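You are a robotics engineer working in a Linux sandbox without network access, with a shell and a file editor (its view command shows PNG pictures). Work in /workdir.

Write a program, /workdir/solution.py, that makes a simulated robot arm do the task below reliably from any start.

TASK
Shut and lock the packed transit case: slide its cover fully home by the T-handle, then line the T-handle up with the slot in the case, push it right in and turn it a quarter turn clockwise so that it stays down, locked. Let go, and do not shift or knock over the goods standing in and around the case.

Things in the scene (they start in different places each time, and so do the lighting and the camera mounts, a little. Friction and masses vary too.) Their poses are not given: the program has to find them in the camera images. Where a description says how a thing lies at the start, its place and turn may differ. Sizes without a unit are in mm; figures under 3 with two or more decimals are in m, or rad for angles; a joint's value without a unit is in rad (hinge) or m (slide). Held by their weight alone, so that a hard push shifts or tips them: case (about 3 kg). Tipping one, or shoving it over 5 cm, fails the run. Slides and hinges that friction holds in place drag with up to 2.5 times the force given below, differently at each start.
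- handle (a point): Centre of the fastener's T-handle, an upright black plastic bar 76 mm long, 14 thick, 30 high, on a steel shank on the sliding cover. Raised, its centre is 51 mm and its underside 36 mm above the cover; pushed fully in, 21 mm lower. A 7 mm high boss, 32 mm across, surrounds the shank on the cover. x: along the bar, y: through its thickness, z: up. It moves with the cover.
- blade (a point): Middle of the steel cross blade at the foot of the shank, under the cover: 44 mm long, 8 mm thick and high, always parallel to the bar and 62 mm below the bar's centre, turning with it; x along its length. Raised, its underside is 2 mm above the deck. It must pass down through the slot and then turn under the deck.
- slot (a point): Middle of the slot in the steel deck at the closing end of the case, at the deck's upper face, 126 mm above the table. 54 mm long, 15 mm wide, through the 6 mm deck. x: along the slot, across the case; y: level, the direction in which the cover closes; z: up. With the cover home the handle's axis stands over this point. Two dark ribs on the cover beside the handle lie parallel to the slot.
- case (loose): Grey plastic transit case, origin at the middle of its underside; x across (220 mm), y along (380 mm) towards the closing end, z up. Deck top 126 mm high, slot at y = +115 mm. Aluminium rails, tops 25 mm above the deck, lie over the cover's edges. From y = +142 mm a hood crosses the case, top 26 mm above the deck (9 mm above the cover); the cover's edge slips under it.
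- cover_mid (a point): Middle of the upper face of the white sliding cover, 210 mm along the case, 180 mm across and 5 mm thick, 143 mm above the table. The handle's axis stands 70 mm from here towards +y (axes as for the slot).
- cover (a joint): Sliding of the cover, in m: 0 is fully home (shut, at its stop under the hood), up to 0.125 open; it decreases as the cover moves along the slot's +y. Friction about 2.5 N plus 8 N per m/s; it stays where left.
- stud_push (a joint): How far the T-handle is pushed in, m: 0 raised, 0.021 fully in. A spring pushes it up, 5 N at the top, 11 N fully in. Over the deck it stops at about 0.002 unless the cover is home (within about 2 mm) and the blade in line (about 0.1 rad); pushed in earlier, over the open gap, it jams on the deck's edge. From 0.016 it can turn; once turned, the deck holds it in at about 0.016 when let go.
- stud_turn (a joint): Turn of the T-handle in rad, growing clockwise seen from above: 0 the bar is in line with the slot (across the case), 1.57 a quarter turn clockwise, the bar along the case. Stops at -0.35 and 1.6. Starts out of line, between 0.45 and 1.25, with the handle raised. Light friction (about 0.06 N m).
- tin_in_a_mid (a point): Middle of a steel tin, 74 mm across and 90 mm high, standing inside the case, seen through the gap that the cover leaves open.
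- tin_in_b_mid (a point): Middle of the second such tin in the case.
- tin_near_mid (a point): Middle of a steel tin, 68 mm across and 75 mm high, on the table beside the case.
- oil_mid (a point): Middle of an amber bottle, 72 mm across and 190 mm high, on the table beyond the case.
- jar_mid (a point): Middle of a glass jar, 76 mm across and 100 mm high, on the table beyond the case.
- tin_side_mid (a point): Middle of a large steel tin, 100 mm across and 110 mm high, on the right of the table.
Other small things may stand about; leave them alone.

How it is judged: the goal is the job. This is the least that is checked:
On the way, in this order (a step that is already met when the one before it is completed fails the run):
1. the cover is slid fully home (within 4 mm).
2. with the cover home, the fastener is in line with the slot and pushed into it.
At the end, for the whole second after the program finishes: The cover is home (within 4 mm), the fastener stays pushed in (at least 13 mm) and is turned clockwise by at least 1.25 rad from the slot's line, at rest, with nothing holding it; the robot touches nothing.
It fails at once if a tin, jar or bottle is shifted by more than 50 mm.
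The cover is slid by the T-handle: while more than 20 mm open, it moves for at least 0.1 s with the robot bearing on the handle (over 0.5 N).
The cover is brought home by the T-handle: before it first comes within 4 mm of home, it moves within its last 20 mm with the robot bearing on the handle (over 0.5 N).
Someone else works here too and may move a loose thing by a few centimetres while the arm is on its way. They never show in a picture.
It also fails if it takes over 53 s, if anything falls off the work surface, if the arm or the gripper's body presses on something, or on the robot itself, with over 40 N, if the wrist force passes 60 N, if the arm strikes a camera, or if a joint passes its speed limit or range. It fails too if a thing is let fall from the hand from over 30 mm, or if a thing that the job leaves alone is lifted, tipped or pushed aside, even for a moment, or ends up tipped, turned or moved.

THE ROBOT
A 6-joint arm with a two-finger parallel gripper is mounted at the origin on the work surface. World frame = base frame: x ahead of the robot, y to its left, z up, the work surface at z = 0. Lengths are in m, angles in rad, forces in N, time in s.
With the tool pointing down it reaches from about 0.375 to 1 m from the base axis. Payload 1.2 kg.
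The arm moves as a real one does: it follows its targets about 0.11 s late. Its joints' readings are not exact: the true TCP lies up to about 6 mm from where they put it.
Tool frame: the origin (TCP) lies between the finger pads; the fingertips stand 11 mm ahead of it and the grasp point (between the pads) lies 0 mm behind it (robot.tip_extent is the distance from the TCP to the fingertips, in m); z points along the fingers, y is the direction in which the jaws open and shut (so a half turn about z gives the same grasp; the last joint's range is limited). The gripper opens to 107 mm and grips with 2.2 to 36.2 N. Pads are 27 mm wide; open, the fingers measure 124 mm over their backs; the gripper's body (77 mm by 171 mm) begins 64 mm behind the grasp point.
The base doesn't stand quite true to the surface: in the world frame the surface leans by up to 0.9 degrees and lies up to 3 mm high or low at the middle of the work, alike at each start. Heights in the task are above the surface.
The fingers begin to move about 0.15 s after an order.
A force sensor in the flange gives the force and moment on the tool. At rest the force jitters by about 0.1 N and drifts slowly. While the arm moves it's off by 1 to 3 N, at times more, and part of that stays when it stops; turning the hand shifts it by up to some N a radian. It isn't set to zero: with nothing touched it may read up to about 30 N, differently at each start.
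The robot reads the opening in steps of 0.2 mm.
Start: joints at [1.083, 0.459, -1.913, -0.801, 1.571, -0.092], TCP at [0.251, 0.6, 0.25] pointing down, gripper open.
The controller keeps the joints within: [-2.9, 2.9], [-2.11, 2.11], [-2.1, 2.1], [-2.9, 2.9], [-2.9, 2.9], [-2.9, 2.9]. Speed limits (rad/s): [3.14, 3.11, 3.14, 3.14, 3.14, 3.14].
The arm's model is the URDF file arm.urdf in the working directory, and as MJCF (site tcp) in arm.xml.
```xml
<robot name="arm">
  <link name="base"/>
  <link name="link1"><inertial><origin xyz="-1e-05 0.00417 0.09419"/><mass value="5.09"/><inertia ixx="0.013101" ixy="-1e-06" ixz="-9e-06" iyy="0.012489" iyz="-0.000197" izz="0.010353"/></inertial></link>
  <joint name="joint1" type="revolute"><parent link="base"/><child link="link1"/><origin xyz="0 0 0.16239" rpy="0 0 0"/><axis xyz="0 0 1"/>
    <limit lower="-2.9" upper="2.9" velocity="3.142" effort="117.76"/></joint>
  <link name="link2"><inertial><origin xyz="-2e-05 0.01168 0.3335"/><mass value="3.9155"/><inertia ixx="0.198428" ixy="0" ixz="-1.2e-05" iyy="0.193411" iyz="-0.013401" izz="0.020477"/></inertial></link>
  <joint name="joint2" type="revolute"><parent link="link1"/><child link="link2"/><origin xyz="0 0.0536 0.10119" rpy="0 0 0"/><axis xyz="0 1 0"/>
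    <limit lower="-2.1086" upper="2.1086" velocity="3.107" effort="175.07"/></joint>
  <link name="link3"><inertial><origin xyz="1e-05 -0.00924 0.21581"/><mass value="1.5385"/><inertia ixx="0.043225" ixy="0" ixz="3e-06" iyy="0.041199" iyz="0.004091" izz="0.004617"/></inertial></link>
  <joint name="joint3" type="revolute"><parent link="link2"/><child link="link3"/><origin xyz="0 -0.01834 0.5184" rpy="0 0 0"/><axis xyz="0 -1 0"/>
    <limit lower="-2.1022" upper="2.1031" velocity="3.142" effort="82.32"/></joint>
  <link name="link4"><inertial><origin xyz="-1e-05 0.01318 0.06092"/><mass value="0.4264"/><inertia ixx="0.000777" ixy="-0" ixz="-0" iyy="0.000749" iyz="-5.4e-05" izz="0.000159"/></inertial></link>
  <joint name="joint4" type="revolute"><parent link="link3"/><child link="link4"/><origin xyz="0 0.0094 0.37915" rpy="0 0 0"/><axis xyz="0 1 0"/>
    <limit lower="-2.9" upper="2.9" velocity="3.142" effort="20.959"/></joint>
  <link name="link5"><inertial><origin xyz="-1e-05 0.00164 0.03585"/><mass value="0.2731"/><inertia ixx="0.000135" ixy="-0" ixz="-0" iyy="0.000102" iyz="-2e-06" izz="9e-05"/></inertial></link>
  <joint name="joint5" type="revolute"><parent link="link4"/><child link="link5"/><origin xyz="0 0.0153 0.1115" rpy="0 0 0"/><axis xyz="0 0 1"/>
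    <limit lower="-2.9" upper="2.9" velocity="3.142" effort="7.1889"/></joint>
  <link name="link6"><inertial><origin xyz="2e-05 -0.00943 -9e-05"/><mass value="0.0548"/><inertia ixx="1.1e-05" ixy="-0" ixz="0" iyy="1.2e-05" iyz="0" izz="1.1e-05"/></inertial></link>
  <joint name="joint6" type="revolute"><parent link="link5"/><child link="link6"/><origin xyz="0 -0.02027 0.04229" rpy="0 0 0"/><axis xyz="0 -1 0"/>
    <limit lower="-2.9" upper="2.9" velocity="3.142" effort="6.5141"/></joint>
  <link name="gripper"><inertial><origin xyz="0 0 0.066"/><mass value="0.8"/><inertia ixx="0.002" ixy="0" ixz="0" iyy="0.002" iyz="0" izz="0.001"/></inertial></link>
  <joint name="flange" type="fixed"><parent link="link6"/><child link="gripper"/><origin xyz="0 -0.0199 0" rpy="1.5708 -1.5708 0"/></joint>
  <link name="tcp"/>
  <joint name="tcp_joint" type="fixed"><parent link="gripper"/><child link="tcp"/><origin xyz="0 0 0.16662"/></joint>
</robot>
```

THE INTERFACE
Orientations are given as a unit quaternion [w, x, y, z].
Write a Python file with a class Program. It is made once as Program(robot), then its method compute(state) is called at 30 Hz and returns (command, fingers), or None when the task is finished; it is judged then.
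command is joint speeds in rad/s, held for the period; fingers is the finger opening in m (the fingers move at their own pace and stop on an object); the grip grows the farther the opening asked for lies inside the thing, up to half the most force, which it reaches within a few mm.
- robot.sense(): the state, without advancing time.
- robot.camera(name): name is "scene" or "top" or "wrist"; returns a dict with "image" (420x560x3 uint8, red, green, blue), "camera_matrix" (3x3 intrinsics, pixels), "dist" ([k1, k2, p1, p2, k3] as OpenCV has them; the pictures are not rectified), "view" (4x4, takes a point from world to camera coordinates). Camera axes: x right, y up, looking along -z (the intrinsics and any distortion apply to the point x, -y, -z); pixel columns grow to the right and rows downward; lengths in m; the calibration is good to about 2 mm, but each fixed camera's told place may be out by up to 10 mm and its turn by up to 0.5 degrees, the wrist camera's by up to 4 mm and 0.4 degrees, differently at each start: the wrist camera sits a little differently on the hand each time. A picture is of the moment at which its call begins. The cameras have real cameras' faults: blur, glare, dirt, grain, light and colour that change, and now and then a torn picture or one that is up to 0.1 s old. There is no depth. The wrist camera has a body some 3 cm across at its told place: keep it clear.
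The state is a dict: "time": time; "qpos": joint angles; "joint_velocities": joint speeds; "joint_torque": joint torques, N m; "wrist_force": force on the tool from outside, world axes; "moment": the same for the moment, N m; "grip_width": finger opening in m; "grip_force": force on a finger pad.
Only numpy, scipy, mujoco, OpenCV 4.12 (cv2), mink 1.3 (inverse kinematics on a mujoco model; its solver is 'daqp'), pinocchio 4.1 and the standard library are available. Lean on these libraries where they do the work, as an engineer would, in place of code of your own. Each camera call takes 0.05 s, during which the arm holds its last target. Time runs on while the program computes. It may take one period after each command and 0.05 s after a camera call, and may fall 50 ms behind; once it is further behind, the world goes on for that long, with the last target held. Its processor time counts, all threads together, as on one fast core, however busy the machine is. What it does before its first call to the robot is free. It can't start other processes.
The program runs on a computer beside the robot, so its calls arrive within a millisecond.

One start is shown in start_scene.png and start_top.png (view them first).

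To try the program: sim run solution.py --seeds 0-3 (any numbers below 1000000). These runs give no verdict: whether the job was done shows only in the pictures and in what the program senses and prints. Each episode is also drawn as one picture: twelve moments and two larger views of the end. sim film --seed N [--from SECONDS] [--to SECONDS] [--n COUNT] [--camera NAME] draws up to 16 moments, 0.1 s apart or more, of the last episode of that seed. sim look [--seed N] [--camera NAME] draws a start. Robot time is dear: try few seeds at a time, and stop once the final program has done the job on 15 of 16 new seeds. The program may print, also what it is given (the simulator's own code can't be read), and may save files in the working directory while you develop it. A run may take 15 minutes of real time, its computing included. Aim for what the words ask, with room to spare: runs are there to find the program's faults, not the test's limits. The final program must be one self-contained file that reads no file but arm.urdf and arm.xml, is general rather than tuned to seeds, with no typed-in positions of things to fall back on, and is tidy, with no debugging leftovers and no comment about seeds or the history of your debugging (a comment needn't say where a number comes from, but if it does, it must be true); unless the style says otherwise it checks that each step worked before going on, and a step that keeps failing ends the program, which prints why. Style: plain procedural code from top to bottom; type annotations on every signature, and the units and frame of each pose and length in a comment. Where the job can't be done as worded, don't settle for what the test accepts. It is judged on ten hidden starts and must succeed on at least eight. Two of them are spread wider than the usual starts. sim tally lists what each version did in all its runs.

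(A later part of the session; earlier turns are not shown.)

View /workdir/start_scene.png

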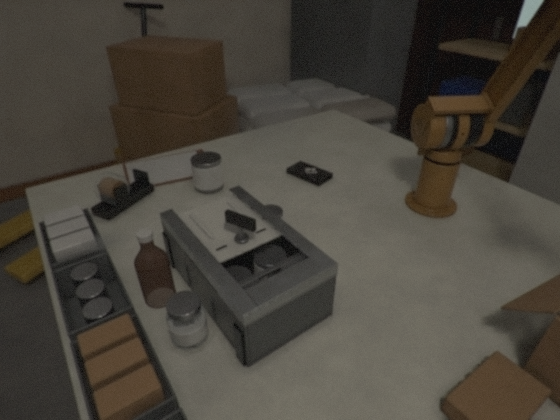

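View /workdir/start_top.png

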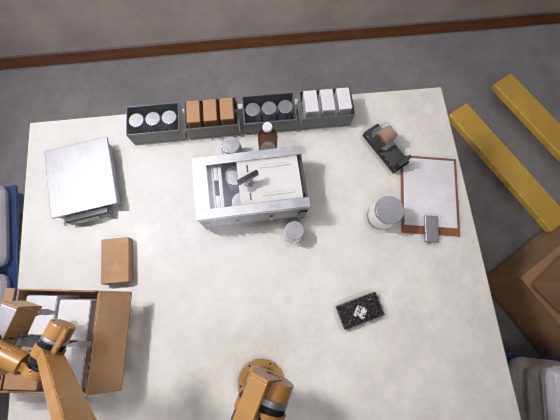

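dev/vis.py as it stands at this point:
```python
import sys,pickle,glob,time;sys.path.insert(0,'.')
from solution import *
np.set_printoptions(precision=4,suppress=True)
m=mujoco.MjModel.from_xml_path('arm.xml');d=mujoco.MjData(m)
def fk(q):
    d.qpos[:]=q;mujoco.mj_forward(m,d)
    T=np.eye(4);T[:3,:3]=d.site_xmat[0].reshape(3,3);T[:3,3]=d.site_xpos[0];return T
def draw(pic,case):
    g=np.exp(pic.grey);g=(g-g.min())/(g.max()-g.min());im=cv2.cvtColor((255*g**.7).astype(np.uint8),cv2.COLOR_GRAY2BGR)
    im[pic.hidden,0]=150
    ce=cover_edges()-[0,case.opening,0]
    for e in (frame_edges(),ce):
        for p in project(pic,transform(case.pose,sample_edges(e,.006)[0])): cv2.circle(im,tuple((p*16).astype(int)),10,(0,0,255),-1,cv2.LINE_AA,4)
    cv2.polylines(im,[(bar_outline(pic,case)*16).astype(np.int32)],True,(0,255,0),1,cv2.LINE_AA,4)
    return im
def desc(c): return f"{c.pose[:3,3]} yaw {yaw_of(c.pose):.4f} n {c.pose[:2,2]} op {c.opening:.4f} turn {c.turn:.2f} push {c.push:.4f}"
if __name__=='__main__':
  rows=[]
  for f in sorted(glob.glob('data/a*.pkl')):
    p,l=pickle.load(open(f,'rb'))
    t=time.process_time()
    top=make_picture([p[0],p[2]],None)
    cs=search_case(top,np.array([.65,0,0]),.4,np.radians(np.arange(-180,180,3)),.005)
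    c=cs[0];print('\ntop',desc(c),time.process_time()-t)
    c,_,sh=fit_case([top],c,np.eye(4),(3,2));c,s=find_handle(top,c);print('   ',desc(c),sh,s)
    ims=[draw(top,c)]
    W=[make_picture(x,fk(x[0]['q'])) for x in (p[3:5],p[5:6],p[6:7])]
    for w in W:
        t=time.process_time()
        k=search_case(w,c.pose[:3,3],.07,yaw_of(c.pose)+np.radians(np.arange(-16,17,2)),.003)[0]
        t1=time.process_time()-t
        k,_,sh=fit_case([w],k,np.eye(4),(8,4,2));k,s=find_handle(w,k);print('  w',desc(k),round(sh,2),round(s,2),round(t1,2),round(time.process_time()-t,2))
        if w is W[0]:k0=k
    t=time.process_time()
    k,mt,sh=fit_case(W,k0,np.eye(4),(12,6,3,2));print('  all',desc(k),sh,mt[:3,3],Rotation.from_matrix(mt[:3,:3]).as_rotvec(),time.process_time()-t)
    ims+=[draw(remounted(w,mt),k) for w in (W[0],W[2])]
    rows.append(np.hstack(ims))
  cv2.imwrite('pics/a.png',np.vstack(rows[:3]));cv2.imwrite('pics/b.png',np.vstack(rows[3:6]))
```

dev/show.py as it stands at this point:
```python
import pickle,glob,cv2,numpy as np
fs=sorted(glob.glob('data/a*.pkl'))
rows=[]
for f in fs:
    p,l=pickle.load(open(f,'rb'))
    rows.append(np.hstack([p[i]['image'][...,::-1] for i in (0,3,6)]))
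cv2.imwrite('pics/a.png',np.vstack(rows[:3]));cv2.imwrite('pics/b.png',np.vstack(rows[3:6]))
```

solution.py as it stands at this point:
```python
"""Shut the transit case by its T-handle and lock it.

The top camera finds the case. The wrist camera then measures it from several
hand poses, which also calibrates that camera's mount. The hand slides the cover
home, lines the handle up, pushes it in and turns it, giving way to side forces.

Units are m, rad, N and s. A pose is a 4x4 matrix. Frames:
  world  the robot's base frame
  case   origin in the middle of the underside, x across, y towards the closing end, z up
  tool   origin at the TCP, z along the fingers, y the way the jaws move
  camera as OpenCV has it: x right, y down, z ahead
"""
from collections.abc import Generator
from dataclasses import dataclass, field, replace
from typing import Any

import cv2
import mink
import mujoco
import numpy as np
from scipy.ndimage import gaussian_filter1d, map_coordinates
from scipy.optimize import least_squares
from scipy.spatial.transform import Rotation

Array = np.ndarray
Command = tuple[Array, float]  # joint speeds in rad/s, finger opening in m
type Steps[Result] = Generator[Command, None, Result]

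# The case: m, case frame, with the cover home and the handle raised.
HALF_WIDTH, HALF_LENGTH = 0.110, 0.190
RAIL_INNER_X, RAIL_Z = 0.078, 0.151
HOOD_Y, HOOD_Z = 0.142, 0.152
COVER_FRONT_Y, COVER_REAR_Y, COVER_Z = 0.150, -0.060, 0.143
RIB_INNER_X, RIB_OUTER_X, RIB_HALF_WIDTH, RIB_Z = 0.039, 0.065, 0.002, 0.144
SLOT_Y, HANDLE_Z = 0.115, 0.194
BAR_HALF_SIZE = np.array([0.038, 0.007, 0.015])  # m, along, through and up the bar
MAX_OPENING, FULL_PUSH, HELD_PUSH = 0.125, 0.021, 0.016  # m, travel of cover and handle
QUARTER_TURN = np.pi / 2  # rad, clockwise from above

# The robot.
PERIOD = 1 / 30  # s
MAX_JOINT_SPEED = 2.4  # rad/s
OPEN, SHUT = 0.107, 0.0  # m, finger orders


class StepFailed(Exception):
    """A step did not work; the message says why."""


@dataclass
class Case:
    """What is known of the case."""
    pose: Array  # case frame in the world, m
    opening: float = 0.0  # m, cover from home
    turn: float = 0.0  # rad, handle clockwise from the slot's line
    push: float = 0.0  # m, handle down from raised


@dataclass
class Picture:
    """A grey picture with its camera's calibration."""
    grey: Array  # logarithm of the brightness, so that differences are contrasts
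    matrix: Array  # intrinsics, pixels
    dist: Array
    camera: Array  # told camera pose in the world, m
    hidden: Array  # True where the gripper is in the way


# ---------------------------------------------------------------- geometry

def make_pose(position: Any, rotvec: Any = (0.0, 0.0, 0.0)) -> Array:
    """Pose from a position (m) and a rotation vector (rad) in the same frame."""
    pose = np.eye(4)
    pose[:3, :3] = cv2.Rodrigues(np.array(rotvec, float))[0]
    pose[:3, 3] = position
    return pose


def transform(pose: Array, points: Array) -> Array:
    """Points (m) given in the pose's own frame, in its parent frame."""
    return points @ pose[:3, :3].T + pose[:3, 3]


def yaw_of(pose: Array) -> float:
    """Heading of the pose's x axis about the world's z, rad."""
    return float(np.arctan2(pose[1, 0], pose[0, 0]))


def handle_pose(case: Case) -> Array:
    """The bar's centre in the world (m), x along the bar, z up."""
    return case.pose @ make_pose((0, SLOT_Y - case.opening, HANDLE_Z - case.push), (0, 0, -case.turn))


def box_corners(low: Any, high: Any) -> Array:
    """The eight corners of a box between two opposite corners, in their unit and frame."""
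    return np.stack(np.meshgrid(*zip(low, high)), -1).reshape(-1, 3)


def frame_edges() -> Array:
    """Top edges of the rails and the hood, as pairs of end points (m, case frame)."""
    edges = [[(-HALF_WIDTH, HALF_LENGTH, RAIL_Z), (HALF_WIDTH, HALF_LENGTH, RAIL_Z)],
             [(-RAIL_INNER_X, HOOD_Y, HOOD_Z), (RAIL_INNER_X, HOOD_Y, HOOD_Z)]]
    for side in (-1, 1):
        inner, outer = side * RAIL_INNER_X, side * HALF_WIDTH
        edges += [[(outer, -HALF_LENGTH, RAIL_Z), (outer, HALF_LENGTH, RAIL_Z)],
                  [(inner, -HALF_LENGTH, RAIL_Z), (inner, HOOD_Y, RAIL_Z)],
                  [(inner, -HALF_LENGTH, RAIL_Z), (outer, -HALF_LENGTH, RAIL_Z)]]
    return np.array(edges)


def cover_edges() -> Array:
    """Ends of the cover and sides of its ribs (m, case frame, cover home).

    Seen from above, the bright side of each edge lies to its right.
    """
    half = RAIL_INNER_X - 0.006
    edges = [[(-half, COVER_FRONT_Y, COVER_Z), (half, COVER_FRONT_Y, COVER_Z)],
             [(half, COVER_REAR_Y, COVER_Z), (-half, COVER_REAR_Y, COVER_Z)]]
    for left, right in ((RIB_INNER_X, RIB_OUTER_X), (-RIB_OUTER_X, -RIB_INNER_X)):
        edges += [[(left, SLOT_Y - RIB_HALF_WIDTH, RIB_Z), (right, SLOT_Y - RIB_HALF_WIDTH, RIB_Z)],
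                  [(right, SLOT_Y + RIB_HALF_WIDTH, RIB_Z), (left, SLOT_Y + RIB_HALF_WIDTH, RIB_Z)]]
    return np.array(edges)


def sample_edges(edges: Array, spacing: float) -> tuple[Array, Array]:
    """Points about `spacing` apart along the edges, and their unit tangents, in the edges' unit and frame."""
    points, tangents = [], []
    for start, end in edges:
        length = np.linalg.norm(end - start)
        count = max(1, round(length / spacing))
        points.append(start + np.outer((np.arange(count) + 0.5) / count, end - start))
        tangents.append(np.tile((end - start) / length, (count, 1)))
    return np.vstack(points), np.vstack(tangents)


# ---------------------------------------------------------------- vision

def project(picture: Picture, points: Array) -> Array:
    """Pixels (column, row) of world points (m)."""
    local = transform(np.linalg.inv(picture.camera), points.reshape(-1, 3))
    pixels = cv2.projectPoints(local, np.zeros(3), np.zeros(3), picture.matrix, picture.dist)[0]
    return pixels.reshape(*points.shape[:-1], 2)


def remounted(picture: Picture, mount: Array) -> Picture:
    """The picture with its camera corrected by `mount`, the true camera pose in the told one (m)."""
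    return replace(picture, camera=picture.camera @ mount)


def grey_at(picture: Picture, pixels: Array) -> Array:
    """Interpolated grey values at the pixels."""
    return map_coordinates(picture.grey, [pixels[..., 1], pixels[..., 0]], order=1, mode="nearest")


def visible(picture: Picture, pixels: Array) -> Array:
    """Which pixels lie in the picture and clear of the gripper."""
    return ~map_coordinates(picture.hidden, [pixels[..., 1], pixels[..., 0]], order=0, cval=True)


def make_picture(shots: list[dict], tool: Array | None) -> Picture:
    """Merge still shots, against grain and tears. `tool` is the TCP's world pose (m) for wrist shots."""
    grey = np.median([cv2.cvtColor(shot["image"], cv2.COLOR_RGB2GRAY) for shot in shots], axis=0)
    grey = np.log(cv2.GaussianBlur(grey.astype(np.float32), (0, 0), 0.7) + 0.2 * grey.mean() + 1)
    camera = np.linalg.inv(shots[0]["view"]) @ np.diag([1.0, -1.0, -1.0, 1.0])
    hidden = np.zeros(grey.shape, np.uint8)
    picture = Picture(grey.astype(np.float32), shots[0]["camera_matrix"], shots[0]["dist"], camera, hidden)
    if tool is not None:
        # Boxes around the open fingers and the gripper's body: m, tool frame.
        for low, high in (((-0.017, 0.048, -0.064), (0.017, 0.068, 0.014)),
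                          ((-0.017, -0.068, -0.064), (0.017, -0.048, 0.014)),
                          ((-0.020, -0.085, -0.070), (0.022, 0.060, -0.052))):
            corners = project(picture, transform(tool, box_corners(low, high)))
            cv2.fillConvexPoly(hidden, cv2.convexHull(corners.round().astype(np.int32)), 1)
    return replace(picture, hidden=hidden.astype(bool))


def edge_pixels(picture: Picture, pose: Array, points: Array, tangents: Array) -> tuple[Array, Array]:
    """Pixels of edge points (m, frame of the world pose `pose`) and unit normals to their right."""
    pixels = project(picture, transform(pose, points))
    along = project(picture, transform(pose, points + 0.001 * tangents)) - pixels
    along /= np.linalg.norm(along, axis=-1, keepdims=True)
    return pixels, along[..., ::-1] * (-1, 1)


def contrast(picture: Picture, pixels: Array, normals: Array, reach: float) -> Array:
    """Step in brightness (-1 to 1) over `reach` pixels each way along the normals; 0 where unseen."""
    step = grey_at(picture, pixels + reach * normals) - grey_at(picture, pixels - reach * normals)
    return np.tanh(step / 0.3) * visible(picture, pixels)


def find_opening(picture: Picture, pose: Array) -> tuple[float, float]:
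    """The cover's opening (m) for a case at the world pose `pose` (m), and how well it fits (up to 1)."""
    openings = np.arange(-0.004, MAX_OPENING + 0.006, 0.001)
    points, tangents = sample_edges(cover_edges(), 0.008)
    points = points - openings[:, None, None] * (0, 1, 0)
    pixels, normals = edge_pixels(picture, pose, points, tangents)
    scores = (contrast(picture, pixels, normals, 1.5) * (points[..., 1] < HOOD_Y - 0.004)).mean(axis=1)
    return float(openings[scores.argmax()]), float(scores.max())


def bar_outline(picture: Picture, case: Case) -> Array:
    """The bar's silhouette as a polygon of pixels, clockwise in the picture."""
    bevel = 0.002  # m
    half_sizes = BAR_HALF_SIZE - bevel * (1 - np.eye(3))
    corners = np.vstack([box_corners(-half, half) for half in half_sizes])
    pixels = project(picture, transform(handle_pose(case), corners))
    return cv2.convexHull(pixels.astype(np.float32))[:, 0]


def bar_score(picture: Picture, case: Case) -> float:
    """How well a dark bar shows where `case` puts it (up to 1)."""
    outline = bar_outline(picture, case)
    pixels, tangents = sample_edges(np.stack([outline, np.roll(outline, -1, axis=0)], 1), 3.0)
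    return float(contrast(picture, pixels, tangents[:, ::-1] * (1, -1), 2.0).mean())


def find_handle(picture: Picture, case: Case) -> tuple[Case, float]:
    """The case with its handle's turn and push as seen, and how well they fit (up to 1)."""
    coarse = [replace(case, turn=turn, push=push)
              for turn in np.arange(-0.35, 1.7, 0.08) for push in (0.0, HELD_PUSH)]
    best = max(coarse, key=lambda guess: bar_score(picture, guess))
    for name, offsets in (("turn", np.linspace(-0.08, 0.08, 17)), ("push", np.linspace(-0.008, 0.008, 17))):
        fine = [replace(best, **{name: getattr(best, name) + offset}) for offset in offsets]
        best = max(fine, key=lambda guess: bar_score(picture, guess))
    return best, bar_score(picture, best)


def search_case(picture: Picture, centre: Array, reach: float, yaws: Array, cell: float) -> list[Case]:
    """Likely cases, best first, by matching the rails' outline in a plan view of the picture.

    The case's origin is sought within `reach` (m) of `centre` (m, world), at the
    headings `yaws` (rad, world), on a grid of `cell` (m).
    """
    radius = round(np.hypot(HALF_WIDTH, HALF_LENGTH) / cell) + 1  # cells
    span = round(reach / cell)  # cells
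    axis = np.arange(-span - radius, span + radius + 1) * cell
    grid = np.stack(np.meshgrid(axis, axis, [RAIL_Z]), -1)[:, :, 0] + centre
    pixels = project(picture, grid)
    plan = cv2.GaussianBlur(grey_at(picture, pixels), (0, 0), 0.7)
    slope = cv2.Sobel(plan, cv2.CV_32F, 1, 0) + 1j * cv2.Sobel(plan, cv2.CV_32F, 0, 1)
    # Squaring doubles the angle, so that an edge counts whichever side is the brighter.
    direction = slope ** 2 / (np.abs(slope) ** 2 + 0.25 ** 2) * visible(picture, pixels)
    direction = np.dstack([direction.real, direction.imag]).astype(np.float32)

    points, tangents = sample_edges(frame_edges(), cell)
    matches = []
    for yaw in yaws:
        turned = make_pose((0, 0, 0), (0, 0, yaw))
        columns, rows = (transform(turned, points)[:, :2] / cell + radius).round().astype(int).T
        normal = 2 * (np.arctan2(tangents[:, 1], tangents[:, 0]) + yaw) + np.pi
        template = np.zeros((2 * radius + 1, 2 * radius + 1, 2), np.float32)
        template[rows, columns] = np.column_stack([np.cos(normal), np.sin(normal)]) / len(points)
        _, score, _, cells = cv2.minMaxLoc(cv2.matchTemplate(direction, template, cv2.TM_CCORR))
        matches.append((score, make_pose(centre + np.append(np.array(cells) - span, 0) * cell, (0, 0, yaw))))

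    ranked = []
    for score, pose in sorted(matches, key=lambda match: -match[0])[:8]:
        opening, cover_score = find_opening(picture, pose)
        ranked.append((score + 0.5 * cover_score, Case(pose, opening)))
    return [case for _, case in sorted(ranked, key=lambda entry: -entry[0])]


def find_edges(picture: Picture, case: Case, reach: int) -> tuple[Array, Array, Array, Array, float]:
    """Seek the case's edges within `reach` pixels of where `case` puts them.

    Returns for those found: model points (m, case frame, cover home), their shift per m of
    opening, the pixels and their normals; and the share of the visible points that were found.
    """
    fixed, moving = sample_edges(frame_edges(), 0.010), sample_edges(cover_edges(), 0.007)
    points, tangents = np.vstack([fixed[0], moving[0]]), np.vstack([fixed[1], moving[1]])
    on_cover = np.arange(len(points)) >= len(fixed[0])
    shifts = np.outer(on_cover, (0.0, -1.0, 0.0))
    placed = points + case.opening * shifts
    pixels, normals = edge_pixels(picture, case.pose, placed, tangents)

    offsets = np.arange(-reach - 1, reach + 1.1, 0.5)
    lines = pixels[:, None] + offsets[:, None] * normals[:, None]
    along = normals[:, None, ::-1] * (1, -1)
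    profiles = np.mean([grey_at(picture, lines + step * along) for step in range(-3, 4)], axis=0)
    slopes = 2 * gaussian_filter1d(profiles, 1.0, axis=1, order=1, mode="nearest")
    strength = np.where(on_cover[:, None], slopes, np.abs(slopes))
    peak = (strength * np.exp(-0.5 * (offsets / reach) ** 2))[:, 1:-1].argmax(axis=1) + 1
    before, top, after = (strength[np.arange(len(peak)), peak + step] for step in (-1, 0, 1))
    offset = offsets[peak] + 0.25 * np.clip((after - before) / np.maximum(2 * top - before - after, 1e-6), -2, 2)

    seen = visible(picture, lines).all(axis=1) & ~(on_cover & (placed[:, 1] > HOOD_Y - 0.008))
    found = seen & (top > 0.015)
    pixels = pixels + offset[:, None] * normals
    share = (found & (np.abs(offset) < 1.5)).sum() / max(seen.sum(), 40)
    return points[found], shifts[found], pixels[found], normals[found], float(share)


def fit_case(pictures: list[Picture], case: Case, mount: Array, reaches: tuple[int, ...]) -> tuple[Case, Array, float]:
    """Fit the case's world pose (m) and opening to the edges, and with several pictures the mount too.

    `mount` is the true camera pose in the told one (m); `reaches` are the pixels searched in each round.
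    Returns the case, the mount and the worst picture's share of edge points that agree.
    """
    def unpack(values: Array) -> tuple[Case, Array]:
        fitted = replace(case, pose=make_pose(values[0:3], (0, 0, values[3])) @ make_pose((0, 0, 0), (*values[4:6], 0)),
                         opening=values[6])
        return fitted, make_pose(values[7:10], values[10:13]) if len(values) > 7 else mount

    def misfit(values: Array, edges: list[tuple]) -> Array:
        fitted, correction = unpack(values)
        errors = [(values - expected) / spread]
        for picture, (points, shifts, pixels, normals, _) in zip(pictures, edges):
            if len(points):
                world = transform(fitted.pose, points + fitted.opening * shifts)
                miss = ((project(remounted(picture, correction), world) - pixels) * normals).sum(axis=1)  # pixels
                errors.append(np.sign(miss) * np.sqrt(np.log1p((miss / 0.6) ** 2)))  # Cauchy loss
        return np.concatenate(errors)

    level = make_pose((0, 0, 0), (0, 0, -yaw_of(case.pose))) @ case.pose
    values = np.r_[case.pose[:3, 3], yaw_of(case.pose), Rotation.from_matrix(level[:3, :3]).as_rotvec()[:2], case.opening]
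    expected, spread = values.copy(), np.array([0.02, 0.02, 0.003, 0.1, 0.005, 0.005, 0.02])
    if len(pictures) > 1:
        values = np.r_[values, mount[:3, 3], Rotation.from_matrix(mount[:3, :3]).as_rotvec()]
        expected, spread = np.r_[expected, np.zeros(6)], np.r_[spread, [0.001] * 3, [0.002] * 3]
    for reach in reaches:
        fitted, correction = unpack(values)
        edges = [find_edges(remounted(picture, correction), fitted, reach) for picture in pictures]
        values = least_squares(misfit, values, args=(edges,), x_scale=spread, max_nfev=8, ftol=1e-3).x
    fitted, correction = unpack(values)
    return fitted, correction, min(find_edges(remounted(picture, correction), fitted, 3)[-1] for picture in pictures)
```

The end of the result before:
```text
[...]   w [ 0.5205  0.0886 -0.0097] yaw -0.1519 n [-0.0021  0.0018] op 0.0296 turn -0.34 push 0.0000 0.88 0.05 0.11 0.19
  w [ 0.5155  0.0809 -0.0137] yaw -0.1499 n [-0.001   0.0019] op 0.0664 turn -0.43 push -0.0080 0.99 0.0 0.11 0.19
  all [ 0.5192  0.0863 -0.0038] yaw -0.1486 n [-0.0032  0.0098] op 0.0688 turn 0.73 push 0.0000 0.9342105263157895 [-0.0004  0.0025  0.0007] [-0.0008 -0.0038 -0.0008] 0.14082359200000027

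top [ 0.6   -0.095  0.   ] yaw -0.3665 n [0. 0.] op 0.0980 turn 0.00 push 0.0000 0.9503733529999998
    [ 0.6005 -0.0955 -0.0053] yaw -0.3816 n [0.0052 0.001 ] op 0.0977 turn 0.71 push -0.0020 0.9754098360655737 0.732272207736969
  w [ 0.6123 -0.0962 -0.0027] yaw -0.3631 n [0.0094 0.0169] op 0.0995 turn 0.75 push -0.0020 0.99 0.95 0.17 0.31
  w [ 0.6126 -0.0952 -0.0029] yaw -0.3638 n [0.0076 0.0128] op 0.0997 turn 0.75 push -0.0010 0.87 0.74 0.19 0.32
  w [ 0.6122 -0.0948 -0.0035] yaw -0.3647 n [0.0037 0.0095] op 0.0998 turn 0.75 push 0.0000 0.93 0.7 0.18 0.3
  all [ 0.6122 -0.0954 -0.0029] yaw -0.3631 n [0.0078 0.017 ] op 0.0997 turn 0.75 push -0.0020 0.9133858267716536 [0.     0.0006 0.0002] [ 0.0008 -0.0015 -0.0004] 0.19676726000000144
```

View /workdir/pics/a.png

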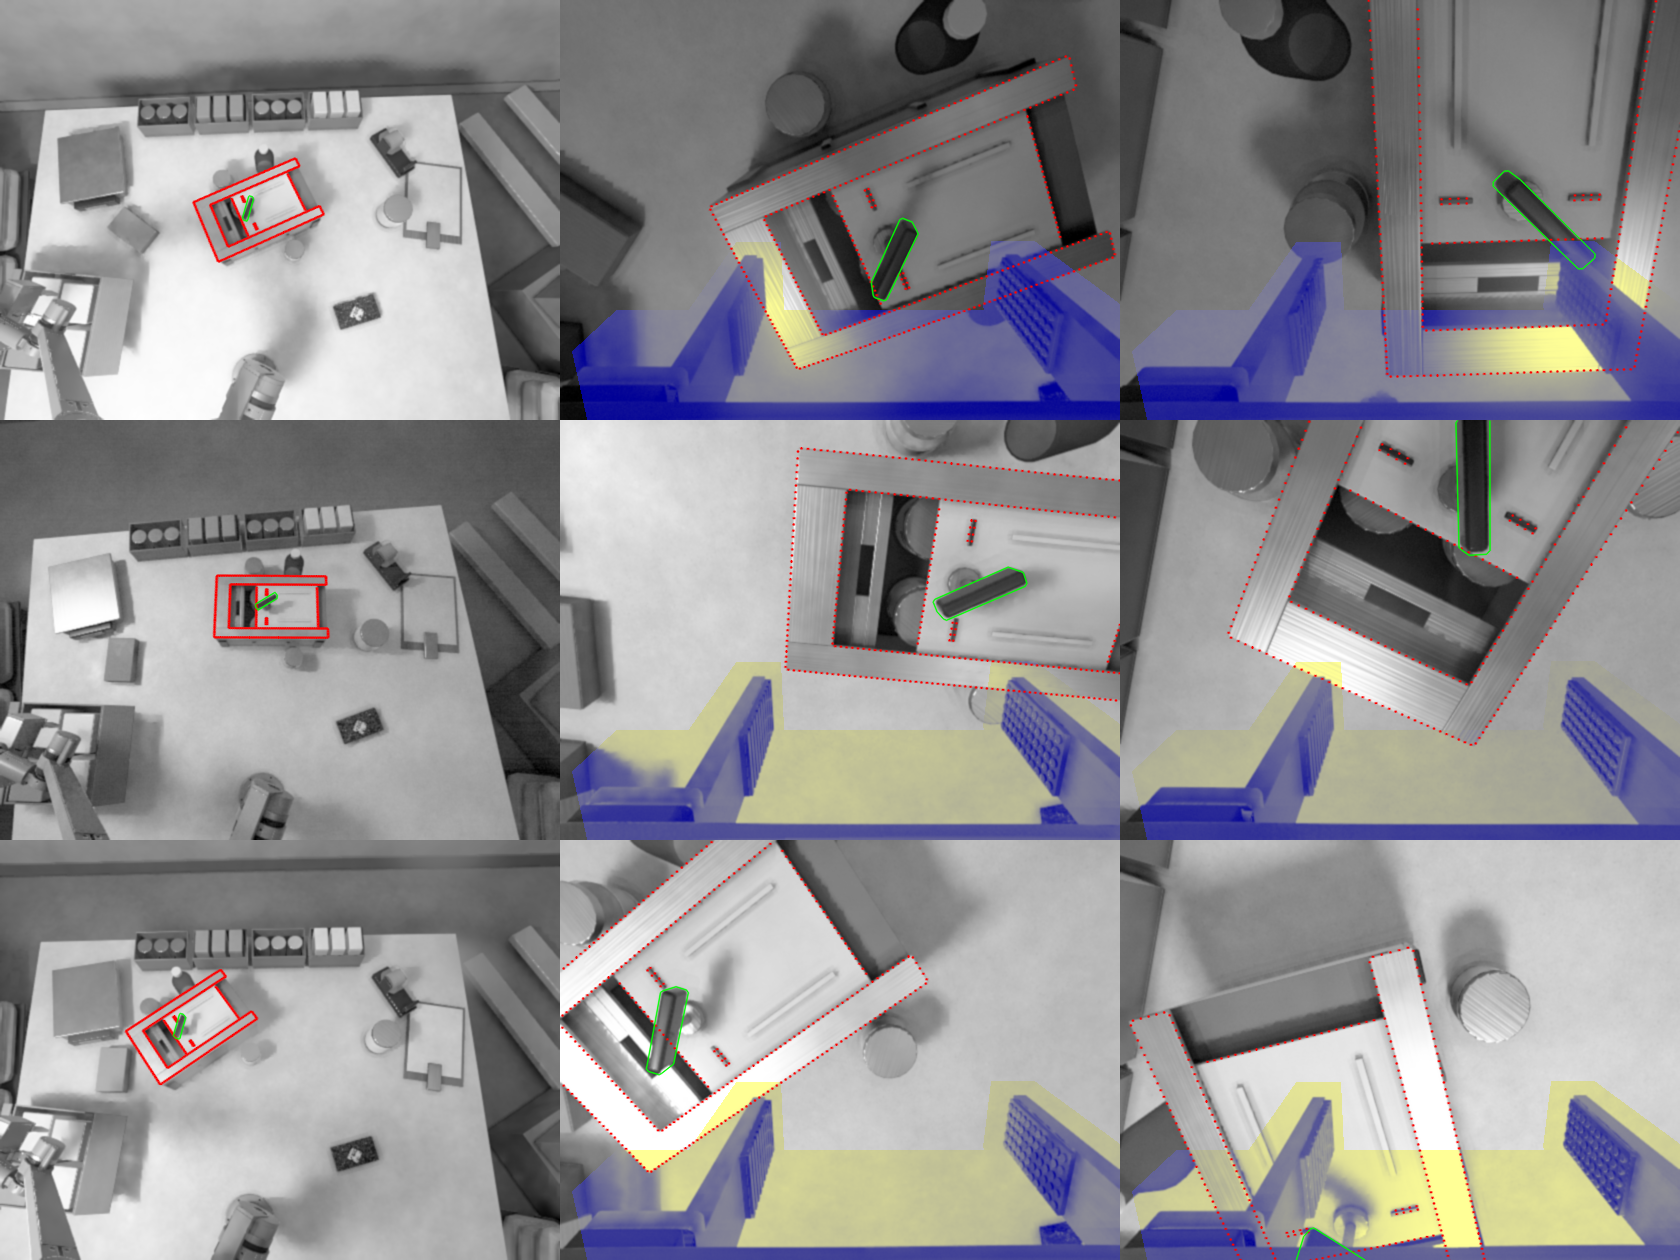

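```bash
cd /workdir; python - <<'E'
s=open('solution.py').read()
def rep(a,b):
    global s
    assert s.count(a)==1,a
    s=s.replace(a,b)
rep('''    hidden: Array  # True where the gripper is in the way
''','''    tcp: Array  # TCP position in the world, m
    hidden: Array  # True where the gripper is in the way


@dataclass
class Arm:
    """The robot, its targets and its calibration."""
    robot: Any
    target: mink.Configuration  # joint targets, rad
    task: mink.FrameTask
    limits: list
    state: dict
    fingers: float = OPEN  # m, opening ordered
    flip: float = 0.0  # rad, 0 or pi: the hand's turn on the bar that suits the last joint
    correction: Array = field(default_factory=lambda: np.zeros(8))  # of the wrist camera, see corrected()
    free_forces: list = field(default_factory=list)  # (tool rotation, reading in N, world) with nothing touched
    world_offset: Array = field(default_factory=lambda: np.zeros(3))  # N, force offset fixed in the world
    tool_offset: Array = field(default_factory=lambda: np.zeros(3))  # N, force offset fixed in the tool
''')
rep('''def remounted(picture: Picture, mount: Array) -> Picture:
    """The picture with its camera corrected by `mount`, the true camera pose in the told one (m)."""
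    return replace(picture, camera=picture.camera @ mount)
''','''def corrected(picture: Picture, correction: Array) -> Picture:
    """The wrist picture with its camera pose put right.

    `correction` holds the mount's shift (3, m) and turn (3, rad) in the camera
    frame, then the hand's lean about the TCP (2, rad, world x and y).
    """
    lean = make_pose(picture.tcp, (*correction[6:8], 0)) @ make_pose(-picture.tcp)
    return replace(picture, camera=lean @ picture.camera @ make_pose(correction[0:3], correction[3:6]))
''')
a=s.index('def make_picture');b=s.index('def edge_pixels')
s=s[:a]+'''def make_picture(shots: list[dict], tool: Array) -> Picture:
    """Merge still shots, against grain and tears. `tool` is the TCP's pose in the world (m)."""
    grey = np.median([cv2.cvtColor(shot["image"], cv2.COLOR_RGB2GRAY) for shot in shots], axis=0)
    grey = np.log(cv2.GaussianBlur(grey, (0, 0), 0.7) + 0.2 * grey.mean() + 1).astype(np.float32)
    camera = np.linalg.inv(shots[0]["view"]) @ np.diag([1.0, -1.0, -1.0, 1.0])
    picture = Picture(grey, shots[0]["camera_matrix"], shots[0]["dist"], camera, tool[:3, 3], np.zeros(grey.shape, bool))
    for low, high in GRIPPER_BOXES:
        picture = hide(picture, project(picture, transform(tool, box_corners(low, high))))
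    return picture


'''+s[b:]
rep('''def make_picture''','''def hide(picture: Picture, pixels: Array) -> Picture:
    """The picture with the convex hull of the pixels marked as hidden."""
    hull = cv2.convexHull(pixels.round().astype(np.int32))
    return replace(picture, hidden=cv2.fillConvexPoly(picture.hidden.astype(np.uint8), hull, 1) > 0)


def make_picture''')
rep('''OPEN, SHUT = 0.107, 0.0  # m, finger orders
''','''OPEN, SHUT = 0.107, 0.0  # m, finger orders
GRIPPER_BOXES = (  # opposite corners (m, tool frame) of what the wrist camera sees of the open gripper
    ((-0.014, 0.048, -0.064), (0.016, 0.066, 0.013)),
    ((-0.014, -0.066, -0.064), (0.016, -0.048, 0.013)),
    ((-0.000, -0.085, -0.070), (0.018, -0.045, -0.056)),
    ((-0.000, -0.085, -0.070), (0.010, 0.085, -0.064)))

# Handling.
OVERVIEW_Z, LOOK_Z = 0.40, 0.30  # m, TCP above the table
HOVER = 0.055  # m, TCP above the bar's centre with the fingertips clear of it
GRIP_DEPTH = 0.002  # m, TCP below the bar's centre when gripping
GIVE_RATE, GIVE_ABOVE = 0.0008, 1.5  # the hand gives way at this many m/s per N, beyond this many N
MIN_AGREEMENT = 0.55  # share of the model's edge points that a picture must confirm
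MIN_BAR_SCORE = 0.3
TRIES = 3
''')
rep('''    fixed, moving = sample_edges(frame_edges(), 0.010)''','''    picture = hide(picture, bar_outline(picture, case))
    fixed, moving = sample_edges(frame_edges(), 0.010)''')
rep('''    share = (found & (np.abs(offset) < 1.5)).sum() / max(seen.sum(), 40)
''','''    agrees = found & (np.abs(offset) < 2.0)
    lengthwise = np.abs(tangents[:, 1]) > 0.5
    share = min((agrees & group).sum() / max((seen & group).sum(), 12) for group in (lengthwise, ~lengthwise))
''')
rep('''pixels and their normals; and the share of the visible points that were found.''','''pixels and their normals; and the share of the visible points that agree,
    along or across the case, whichever is less.''')
s=s[:s.index('def fit_case')]+'''def fit_case(pictures: list[Picture], case: Case, correction: Array,
             reaches: tuple[int, ...]) -> tuple[Case, Array, float]:
    """Fit the case's world pose and opening to the edges, and with several pictures the camera's correction too.

    `reaches` are the pixels searched in each round. Returns the case, the
    correction (see corrected()) and the worst picture's share of agreeing edge points.
    """
    def unpack(values: Array) -> tuple[Case, Array]:
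        pose = make_pose(values[0:3], (*values[3:5], 0)) @ make_pose((0, 0, 0), (0, 0, values[5]))
        return replace(case, pose=pose, opening=values[6]), values[7:] if len(pictures) > 1 else correction

    def misfit(values: Array, edges: list[tuple]) -> Array:
        fitted, fix = unpack(values)
        errors = [(values - expected) / spread]
        for picture, (points, shifts, pixels, normals, _) in zip(pictures, edges):
            if len(points):
                world = transform(fitted.pose, points + fitted.opening * shifts)
                miss = ((project(corrected(picture, fix), world) - pixels) * normals).sum(axis=1)  # pixels
                errors.append(np.sign(miss) * np.sqrt(np.log1p((miss / 0.8) ** 2)))  # Cauchy loss
        return np.concatenate(errors)

    # Position (m, world), lean about world x and y, heading (rad), opening (m); each with a loose prior.
    values = np.r_[case.pose[:3, 3], -case.pose[1, 2], case.pose[0, 2], yaw_of(case.pose), case.opening]
    expected, spread = values.copy(), np.array([0.02, 0.02, 0.003, 0.004, 0.004, 0.1, 0.02])
    if len(pictures) > 1:
        values, expected = np.r_[values, correction], np.r_[expected, np.zeros(8)]
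        spread = np.r_[spread, [0.0015] * 3, [0.003] * 3, [0.004] * 2]
    for reach in reaches:
        fitted, fix = unpack(values)
        edges = [find_edges(corrected(picture, fix), fitted, reach) for picture in pictures]
        values = least_squares(misfit, values, args=(edges,), x_scale=spread, max_nfev=10, ftol=1e-4).x
    fitted, fix = unpack(values)
    return fitted, fix, min(find_edges(corrected(picture, fix), fitted, 4)[-1] for picture in pictures)


# ---------------------------------------------------------------- motion and force

def tool_pose(arm: Arm) -> Array:
    """The TCP's target pose in the world, m."""
    return arm.target.get_transform_frame_to_world("tcp", "site").as_matrix()


def hand_on(arm: Arm, pose: Array, height: float = 0.0) -> Array:
    """TCP pose (m, world) pointing down at the world pose `pose` from `height` (m) up its z axis."""
    return pose @ make_pose((0, 0, height), (0, 0, arm.flip)) @ np.diag([1.0, -1.0, -1.0, 1.0])


def step_to(arm: Arm, pose: Array) -> Steps[None]:
    """One period's motion towards a TCP pose (m, world)."""
    arm.task.set_target(mink.SE3.from_matrix(pose))
    speeds = mink.solve_ik(arm.target, [arm.task], PERIOD, "daqp", damping=1e-6, limits=arm.limits)
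    arm.target.integrate_inplace(speeds, PERIOD)
    yield speeds, arm.fingers


def wait(arm: Arm, seconds: float) -> Steps[Array]:
    """Hold still. Returns the mean force reading (N, world) of the last few periods."""
    readings = []
    for _ in range(round(seconds / PERIOD)):
        yield np.zeros(6), arm.fingers
        readings.append(arm.state["wrist_force"])
    return np.mean(readings[-3:], axis=0)


def contact_force(arm: Arm) -> Array:
    """Force on the tool from what it touches: N, world."""
    return arm.state["wrist_force"] - arm.world_offset - tool_pose(arm)[:3, :3] @ arm.tool_offset


def zero_force(arm: Arm) -> Steps[None]:
    """Settle with nothing touched and zero the force, learning the offset that turns with the hand."""
    reading = yield from wait(arm, 0.4)
    rotation = tool_pose(arm)[:3, :3]
    arm.free_forces.append((rotation, reading))
    rows = np.vstack([turned - rotation for turned, _ in arm.free_forces])
    changes = np.concatenate([force - reading for _, force in arm.free_forces])
    arm.tool_offset = np.linalg.solve(rows.T @ rows + 0.05 * np.eye(3), rows.T @ changes)
    arm.world_offset = reading - rotation @ arm.tool_offset


def move(arm: Arm, goal: Array, speed: float = 0.35, max_force: float = 25.0) -> Steps[None]:
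    """Move the free hand straight to a TCP pose (m, world) at a mean `speed` (m/s), then zero the force."""
    start = tool_pose(arm)
    shift = goal[:3, 3] - start[:3, 3]
    turn = Rotation.from_matrix(start[:3, :3].T @ goal[:3, :3]).as_rotvec()
    count = round(max(np.linalg.norm(shift) / speed, np.linalg.norm(turn) / 1.3, 0.5) / PERIOD)
    for share in (1 - np.cos(np.linspace(0, np.pi, count + 1)[1:])) / 2:
        yield from step_to(arm, make_pose(share * shift) @ start @ make_pose((0, 0, 0), share * turn))
        if np.linalg.norm(contact_force(arm)) > max_force:
            raise StepFailed("the hand ran into something")
    yield from step_to(arm, goal)
    if np.abs(tool_pose(arm) - goal).max() > 0.003:
        raise StepFailed("the hand cannot reach its goal")
    yield from zero_force(arm)


def set_fingers(arm: Arm, opening: float) -> Steps[None]:
    """Order a finger opening (m) and wait until the fingers have stopped."""
    arm.fingers = opening
    yield from wait(arm, 0.3)
    for _ in range(25):
        before = arm.state["grip_width"]
        yield from wait(arm, 0.1)
        if abs(arm.state["grip_width"] - before) < 0.0005:
            return


def force_in_case(arm: Arm, case: Case) -> Array:
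    """Force on the tool: N, case axes."""
    return case.pose[:3, :3].T @ contact_force(arm)


def follow_handle(arm: Arm, case: Case, free_axes: tuple[int, int, int]) -> Steps[None]:
    """One period of carrying the gripped bar to where `case` has it.

    A force along one of the `free_axes` (case frame) means that the case is not
    quite where it was thought to be: its pose is moved to ease that force.
    """
    force = force_in_case(arm, case)
    excess = np.clip(force - np.clip(force, -GIVE_ABOVE, GIVE_ABOVE), -8.0, 8.0)  # N
    case.pose = case.pose @ make_pose(GIVE_RATE * PERIOD * excess * free_axes)
    yield from step_to(arm, hand_on(arm, handle_pose(case), -GRIP_DEPTH))


def ease(arm: Arm, case: Case, seconds: float, free_axes: tuple[int, int, int]) -> Steps[None]:
    """Hold the bar still, giving way along the `free_axes` (case frame)."""
    for _ in range(round(seconds / PERIOD)):
        yield from follow_handle(arm, case, free_axes)


def drive(arm: Arm, case: Case, joint: str, goal: float, speed: float,
          free_axes: tuple[int, int, int], max_force: float) -> Steps[bool]:
    """Take the case's "opening" (m), "push" (m) or "turn" (rad) to `goal` at `speed` per second.

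    Stops early and returns False if the force along the held axes passes `max_force` (N).
    """
    pace = 0.0
    while abs(left := goal - getattr(case, joint)) > 1e-6:
        pace = min(speed, pace + speed * PERIOD / 0.25, np.sqrt(2 * abs(left) * speed / 0.25))
        setattr(case, joint, getattr(case, joint) + np.clip(left, -pace * PERIOD, pace * PERIOD))
        yield from follow_handle(arm, case, free_axes)
        force = force_in_case(arm, case)
        if np.linalg.norm(force * (1 - np.array(free_axes))) > max_force or np.linalg.norm(force) > 35.0:
            return False
    return True


# ---------------------------------------------------------------- the job

def take_picture(arm: Arm, camera: str) -> Picture:
    """A picture from the named camera, with the arm at rest."""
    return make_picture([arm.robot.camera(camera) for _ in range(3)], tool_pose(arm))


def find_case(arm: Arm) -> Steps[Case]:
    """Find the case roughly, anywhere in the top camera's view of the space ahead of the robot."""
    for _ in range(TRIES):
        picture = take_picture(arm, "top")
        guesses = search_case(picture, np.array([0.65, 0.0, 0.0]), 0.45, np.radians(np.arange(-180, 180, 3)), 0.005)
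        for guess in guesses[:3]:
            case, _, agreement = fit_case([picture], guess, np.zeros(8), (3, 2))
            if agreement > MIN_AGREEMENT:
                return case
        yield from wait(arm, 0.3)
    raise StepFailed("the top camera does not show the case")


def look_again(arm: Arm, case: Case, pictures: list[Picture]) -> Case:
    """Add a wrist picture to `pictures` and refit the case and the camera's correction to them all."""
    picture = take_picture(arm, "wrist")
    alone, _, agreement = fit_case([picture], case, arm.correction, (14, 7, 3))
    shift = np.linalg.norm((handle_pose(alone) - handle_pose(case))[:2, 3])  # m
    if agreement < MIN_AGREEMENT or shift > (0.010 if len(pictures) == 1 else 0.005):
        raise StepFailed("the case is not where it was")
    pictures.append(picture)
    case, correction, agreement = fit_case(pictures, case, arm.correction, (12, 6, 3) if len(pictures) == 2 else (5, 3))
    if agreement < MIN_AGREEMENT:
        raise StepFailed("the pictures of the case disagree")
    arm.correction = correction
    return case


def overview(arm: Arm, case: Case) -> Steps[tuple[Case, Picture]]:
    """Look at the whole case from above, allowing for its having been moved."""
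    yield from move(arm, hand_on(arm, case.pose, OVERVIEW_Z))
    picture = take_picture(arm, "wrist")
    view = corrected(picture, arm.correction)
    yaws = yaw_of(case.pose) + np.radians(np.arange(-24, 25, 2))
    for guess in search_case(view, case.pose[:3, 3], 0.08, yaws, 0.003)[:3]:
        seen, _, agreement = fit_case([picture], guess, arm.correction, (8, 4, 3))
        seen, bar_fit = find_handle(view, seen)
        if agreement > MIN_AGREEMENT and bar_fit > MIN_BAR_SCORE:
            return seen, picture
    raise StepFailed("the wrist camera does not show the case and its handle")


def grip_handle(arm: Arm, case: Case, picture: Picture) -> Steps[Case]:
    """From the overview `picture`, measure the case on the way down, and grip the bar."""
    pictures = [picture]
    case = replace(case, push=0.0)
    for turn, height in ((-0.4, LOOK_Z - HANDLE_Z), (QUARTER_TURN, LOOK_Z - HANDLE_Z), (case.turn, HOVER)):
        yield from move(arm, hand_on(arm, handle_pose(replace(case, turn=turn)), height))
        case = look_again(arm, case, pictures)
    seen, bar_fit = find_handle(corrected(pictures[-1], arm.correction), case)
    if bar_fit < MIN_BAR_SCORE:
        raise StepFailed("the handle cannot be made out")
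    case.turn = seen.turn

    yield from move(arm, hand_on(arm, handle_pose(case), -GRIP_DEPTH), speed=0.06, max_force=8.0)
    case = look_again(arm, case, pictures)
    yield from move(arm, hand_on(arm, handle_pose(case), -GRIP_DEPTH), max_force=8.0)
    yield from set_fingers(arm, 2 * BAR_HALF_SIZE[1] + 0.010)
    arm.fingers = SHUT
    yield from ease(arm, case, 1.0, (1, 1, 1))
    check_grip(arm)
    return case


def check_grip(arm: Arm) -> None:
    """Make sure that the bar lies flat between the pads."""
    if abs(arm.state["grip_width"] - 2 * BAR_HALF_SIZE[1]) > 0.004 or arm.state["grip_force"] < 2.0:
        raise StepFailed(f"the bar is not in the grip (opening {arm.state['grip_width'] * 1000:.1f} mm)")


def press_home(arm: Arm, case: Case, drag: float) -> Steps[None]:
    """Creep on until the cover's stop adds to the sliding `drag` (N), and take that place as home."""
    if (yield from drive(arm, case, "opening", -0.005, 0.004, (1, 0, 1), drag + 3.5)):
        raise StepFailed("the cover's stop was not felt")
    case.pose, case.opening = case.pose @ make_pose((0, -case.opening, 0)), 0.0
    yield from ease(arm, case, 0.4, (1, 1, 1))


def slide_home(arm: Arm, case: Case) -> Steps[float]:
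    """Slide the cover to its stop. Returns its drag, N."""
    if not (yield from drive(arm, case, "opening", 0.008, 0.045, (1, 0, 1), 15.0)):
        raise StepFailed(f"the cover sticks {case.opening * 1000:.0f} mm from home")
    yield from drive(arm, case, "opening", 0.004, 0.008, (1, 0, 1), 15.0)
    drag = abs(force_in_case(arm, case)[1])
    yield from press_home(arm, case, drag)
    check_grip(arm)
    return drag


def push_in(arm: Arm, case: Case, drag: float) -> Steps[None]:
    """Line the bar up with the slot and push it right in. `drag` is the cover's, N."""
    for turn in (0.0, 0.07, -0.07):
        yield from drive(arm, case, "turn", turn, 0.8, (1, 1, 1), 15.0)
        yield from press_home(arm, case, drag)
        if (yield from drive(arm, case, "push", FULL_PUSH - 0.004, 0.015, (1, 1, 0), 16.0)):
            yield from drive(arm, case, "push", FULL_PUSH + 0.003, 0.005, (1, 1, 0), 15.0)
            return
        yield from drive(arm, case, "push", 0.0, 0.015, (1, 1, 0), 30.0)
    raise StepFailed("the blade does not enter the slot")


def turn_to_lock(arm: Arm, case: Case) -> Steps[None]:
    """Turn the pushed-in handle a quarter turn and let it rise until the deck holds it."""
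    yield from drive(arm, case, "push", case.push - 0.0015, 0.008, (1, 1, 0), 30.0)
    if not (yield from drive(arm, case, "turn", QUARTER_TURN, 0.8, (1, 1, 0), 22.0)):
        raise StepFailed("the handle does not turn")
    yield from ease(arm, case, 0.3, (1, 1, 0))
    check_grip(arm)
    while force_in_case(arm, case)[2] > 3.0:
        case.push -= 0.006 * PERIOD
        if case.push < HELD_PUSH - 0.006:
            raise StepFailed("the deck does not hold the handle down")
        yield from follow_handle(arm, case, (1, 1, 0))


def let_go(arm: Arm) -> Steps[None]:
    """Open the fingers and lift the hand clear of the handle."""
    yield from set_fingers(arm, OPEN)
    yield from move(arm, make_pose((0, 0, 0.09)) @ tool_pose(arm), speed=0.15, max_force=np.inf)


def check_locked(arm: Arm, case: Case) -> Steps[None]:
    """See that the cover is home and the handle down and turned."""
    # Beside the handle, the camera sees its height better than from straight above.
    yield from move(arm, hand_on(arm, handle_pose(replace(case, push=0.0, turn=QUARTER_TURN / 2)), LOOK_Z - HANDLE_Z))
    picture = take_picture(arm, "wrist")
    seen, _, agreement = fit_case([picture], case, arm.correction, (10, 5, 3))
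    seen, bar_fit = find_handle(corrected(picture, arm.correction), seen)
    report = f"cover {seen.opening * 1000:.1f} mm open, handle {seen.push * 1000:.0f} mm in, turned {seen.turn:.2f} rad"
    if agreement < MIN_AGREEMENT or bar_fit < MIN_BAR_SCORE:
        raise StepFailed("the locked case cannot be made out")
    if seen.opening > 0.003 or seen.push < HELD_PUSH / 2 or seen.turn < QUARTER_TURN - 0.2:
        raise StepFailed(f"not locked: {report}")
    print(f"Shut and locked: {report}.")


def shut_and_lock(arm: Arm) -> Steps[None]:
    """The whole job. A failed attempt lets go and starts again from a fresh look."""
    yield from zero_force(arm)
    case = yield from find_case(arm)
    last_joint = (np.arctan2(case.pose[1, 3], case.pose[0, 3]) - yaw_of(case.pose) + np.pi) % (2 * np.pi) - np.pi
    arm.flip = 0.0 if -2.1 < last_joint < 1.1 else np.pi
    yield from move(arm, make_pose((0, 0, OVERVIEW_Z - tool_pose(arm)[2, 3])) @ tool_pose(arm))
    for _ in range(TRIES):
        try:
            case, picture = yield from overview(arm, case)
            case = yield from grip_handle(arm, case, picture)
            drag = yield from slide_home(arm, case)
            yield from push_in(arm, case, drag)
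            yield from turn_to_lock(arm, case)
            yield from let_go(arm)
            yield from check_locked(arm, case)
            return
        except StepFailed as failure:
            print(f"Attempt failed at {arm.state['time']:.1f} s: {failure}.")
            yield from let_go(arm)
    raise StepFailed(f"no success in {TRIES} attempts")


class Program:
    """Runs shut_and_lock() one period at a time."""

    def __init__(self, robot: Any) -> None:
        model = mujoco.MjModel.from_xml_path("arm.xml")
        speed_limits = {model.joint(index).name: MAX_JOINT_SPEED for index in range(model.njnt)}
        limits = [mink.ConfigurationLimit(model, min_distance_from_limits=0.03), mink.VelocityLimit(model, speed_limits)]
        task = mink.FrameTask("tcp", "site", position_cost=1.0, orientation_cost=0.3)
        state = robot.sense()
        self.arm = Arm(robot, mink.Configuration(model, state["qpos"]), task, limits, state)
        self.steps = shut_and_lock(self.arm)

    def compute(self, state: dict) -> Command | None:
        self.arm.state = state
        try:
            return next(self.steps, None)
        except StepFailed as failure:
            print(f"Giving up: {failure}.")
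            return None
'''
open('solution.py','w').write(s)
E
cat > dev/tail.py <<'E'

# ---- dev logging
import pickle as _pk, time as _tm
_L=dict(log=[],fits=[]); _cur={}
np.set_printoptions(precision=4,suppress=True,linewidth=200)
def _d(c): return f"{c.pose[:3,3]} yaw {yaw_of(c.pose):.4f} n {c.pose[:2,2]} op {c.opening:.4f} turn {c.turn:.2f} push {c.push:.4f}"
_fit=fit_case
def fit_case(p,c,k,r):
    o=_fit(p,c,k,r); _L['fits'].append((_cur['arm'].state['time'],p[-1],len(p),replace(o[0]),o[1],o[2])); return o
_fh=find_handle
def find_handle(p,c):
    o=_fh(p,c); _L.setdefault('bars',[]).append((_cur['arm'].state['time'],p,replace(o[0]),o[1])); return o
_fo=follow_handle
def follow_handle(arm,case,fa):
    _cur['case']=case
    yield from _fo(arm,case,fa)
_P=Program
class Program(_P):
    def compute(s,st):
        _cur['arm']=s.arm
        r=super().compute(st)
        g=s.steps;names=[]
        while g is not None and getattr(g,'gi_frame',None): names.append(g.gi_code.co_name); g=g.gi_yieldfrom
        c=_cur.get('case')
        _L['log'].append((st,'/'.join(names[1:3]),replace(c) if c else None,contact_force(s.arm),tool_pose(s.arm)))
        if r is None:
            for k in _L: _L[k]=[tuple(dict(vars(x),_t=type(x).__name__) if isinstance(x,(Case,Picture)) else x for x in e) for e in _L[k]]
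            n=f'/workdir/data/r{_tm.time_ns()}.pkl'; _pk.dump(_L,open(n,'wb')); print(n)
        return r
E
cat > dev/run.sh <<'E'
cd /workdir; cat solution.py dev/tail.py > dev/logged.py; sim run dev/logged.py --seeds $1
E
cat > dev/log.py <<'E'
import sys;sys.path.insert(0,'dev')
from vis import *
def load(f):
    L=pickle.load(open(f,'rb'))
    def cv(x):
        if isinstance(x,dict) and '_t' in x: t=x.pop('_t'); return globals()[t](**x)
        return x
    return {k:[tuple(cv(x) for x in e) for e in v] for k,v in L.items()}
if __name__=='__main__':
  f=sys.argv[1] if sys.argv[1].endswith('pkl') else sorted(glob.glob('data/r*.pkl'))[int(sys.argv[1])]
  L=load(f);ims=[]
  for t,p,n,c,k,a in L['fits']:
    print(f"{t:.1f} n={n} {desc(c)} a={a:.2f}",k*1000 if n>1 else '')
    if n>1 or not ims or t!=lt and (len(ims)<2 or t==L['fits'][-1][0]): ims.append(draw(corrected(p,k),c))
    lt=t
  for t,p,c,s in L.get('bars',[]): print('bar',round(t,1),desc(c),round(s,2))
  ims.append(draw(p,c))
  ims=(ims+[ims[0]*0]*9)[:9]
  cv2.imwrite('pics/a.png',np.vstack([np.hstack(ims[i:i+3]) for i in (0,3,6)]))
  if len(sys.argv)>2:
   for st,nm,c,F,T in L['log'][::int(sys.argv[2])]:
    if c is not None and 'move' not in nm:
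      P=fk(st['qpos'])
      print(f"{st['time']:.2f} {nm:24s} op {c.opening*1e3:6.1f} tu {c.turn:5.2f} pu {c.push*1e3:5.1f} F {np.round(c.pose[:3,:3].T@F,1)} Mz {st['moment'][2]:.2f} w {st['grip_width']*1e3:.1f} g {st['grip_force']:.0f} pos {np.round(c.pose[:3,3]*1e3,1)} lag {np.round(c.pose[:3,:3].T@(P-T)[:3,3]*1e3,1)}")
E
bash dev/run.sh 0; python dev/log.py -1 3
```

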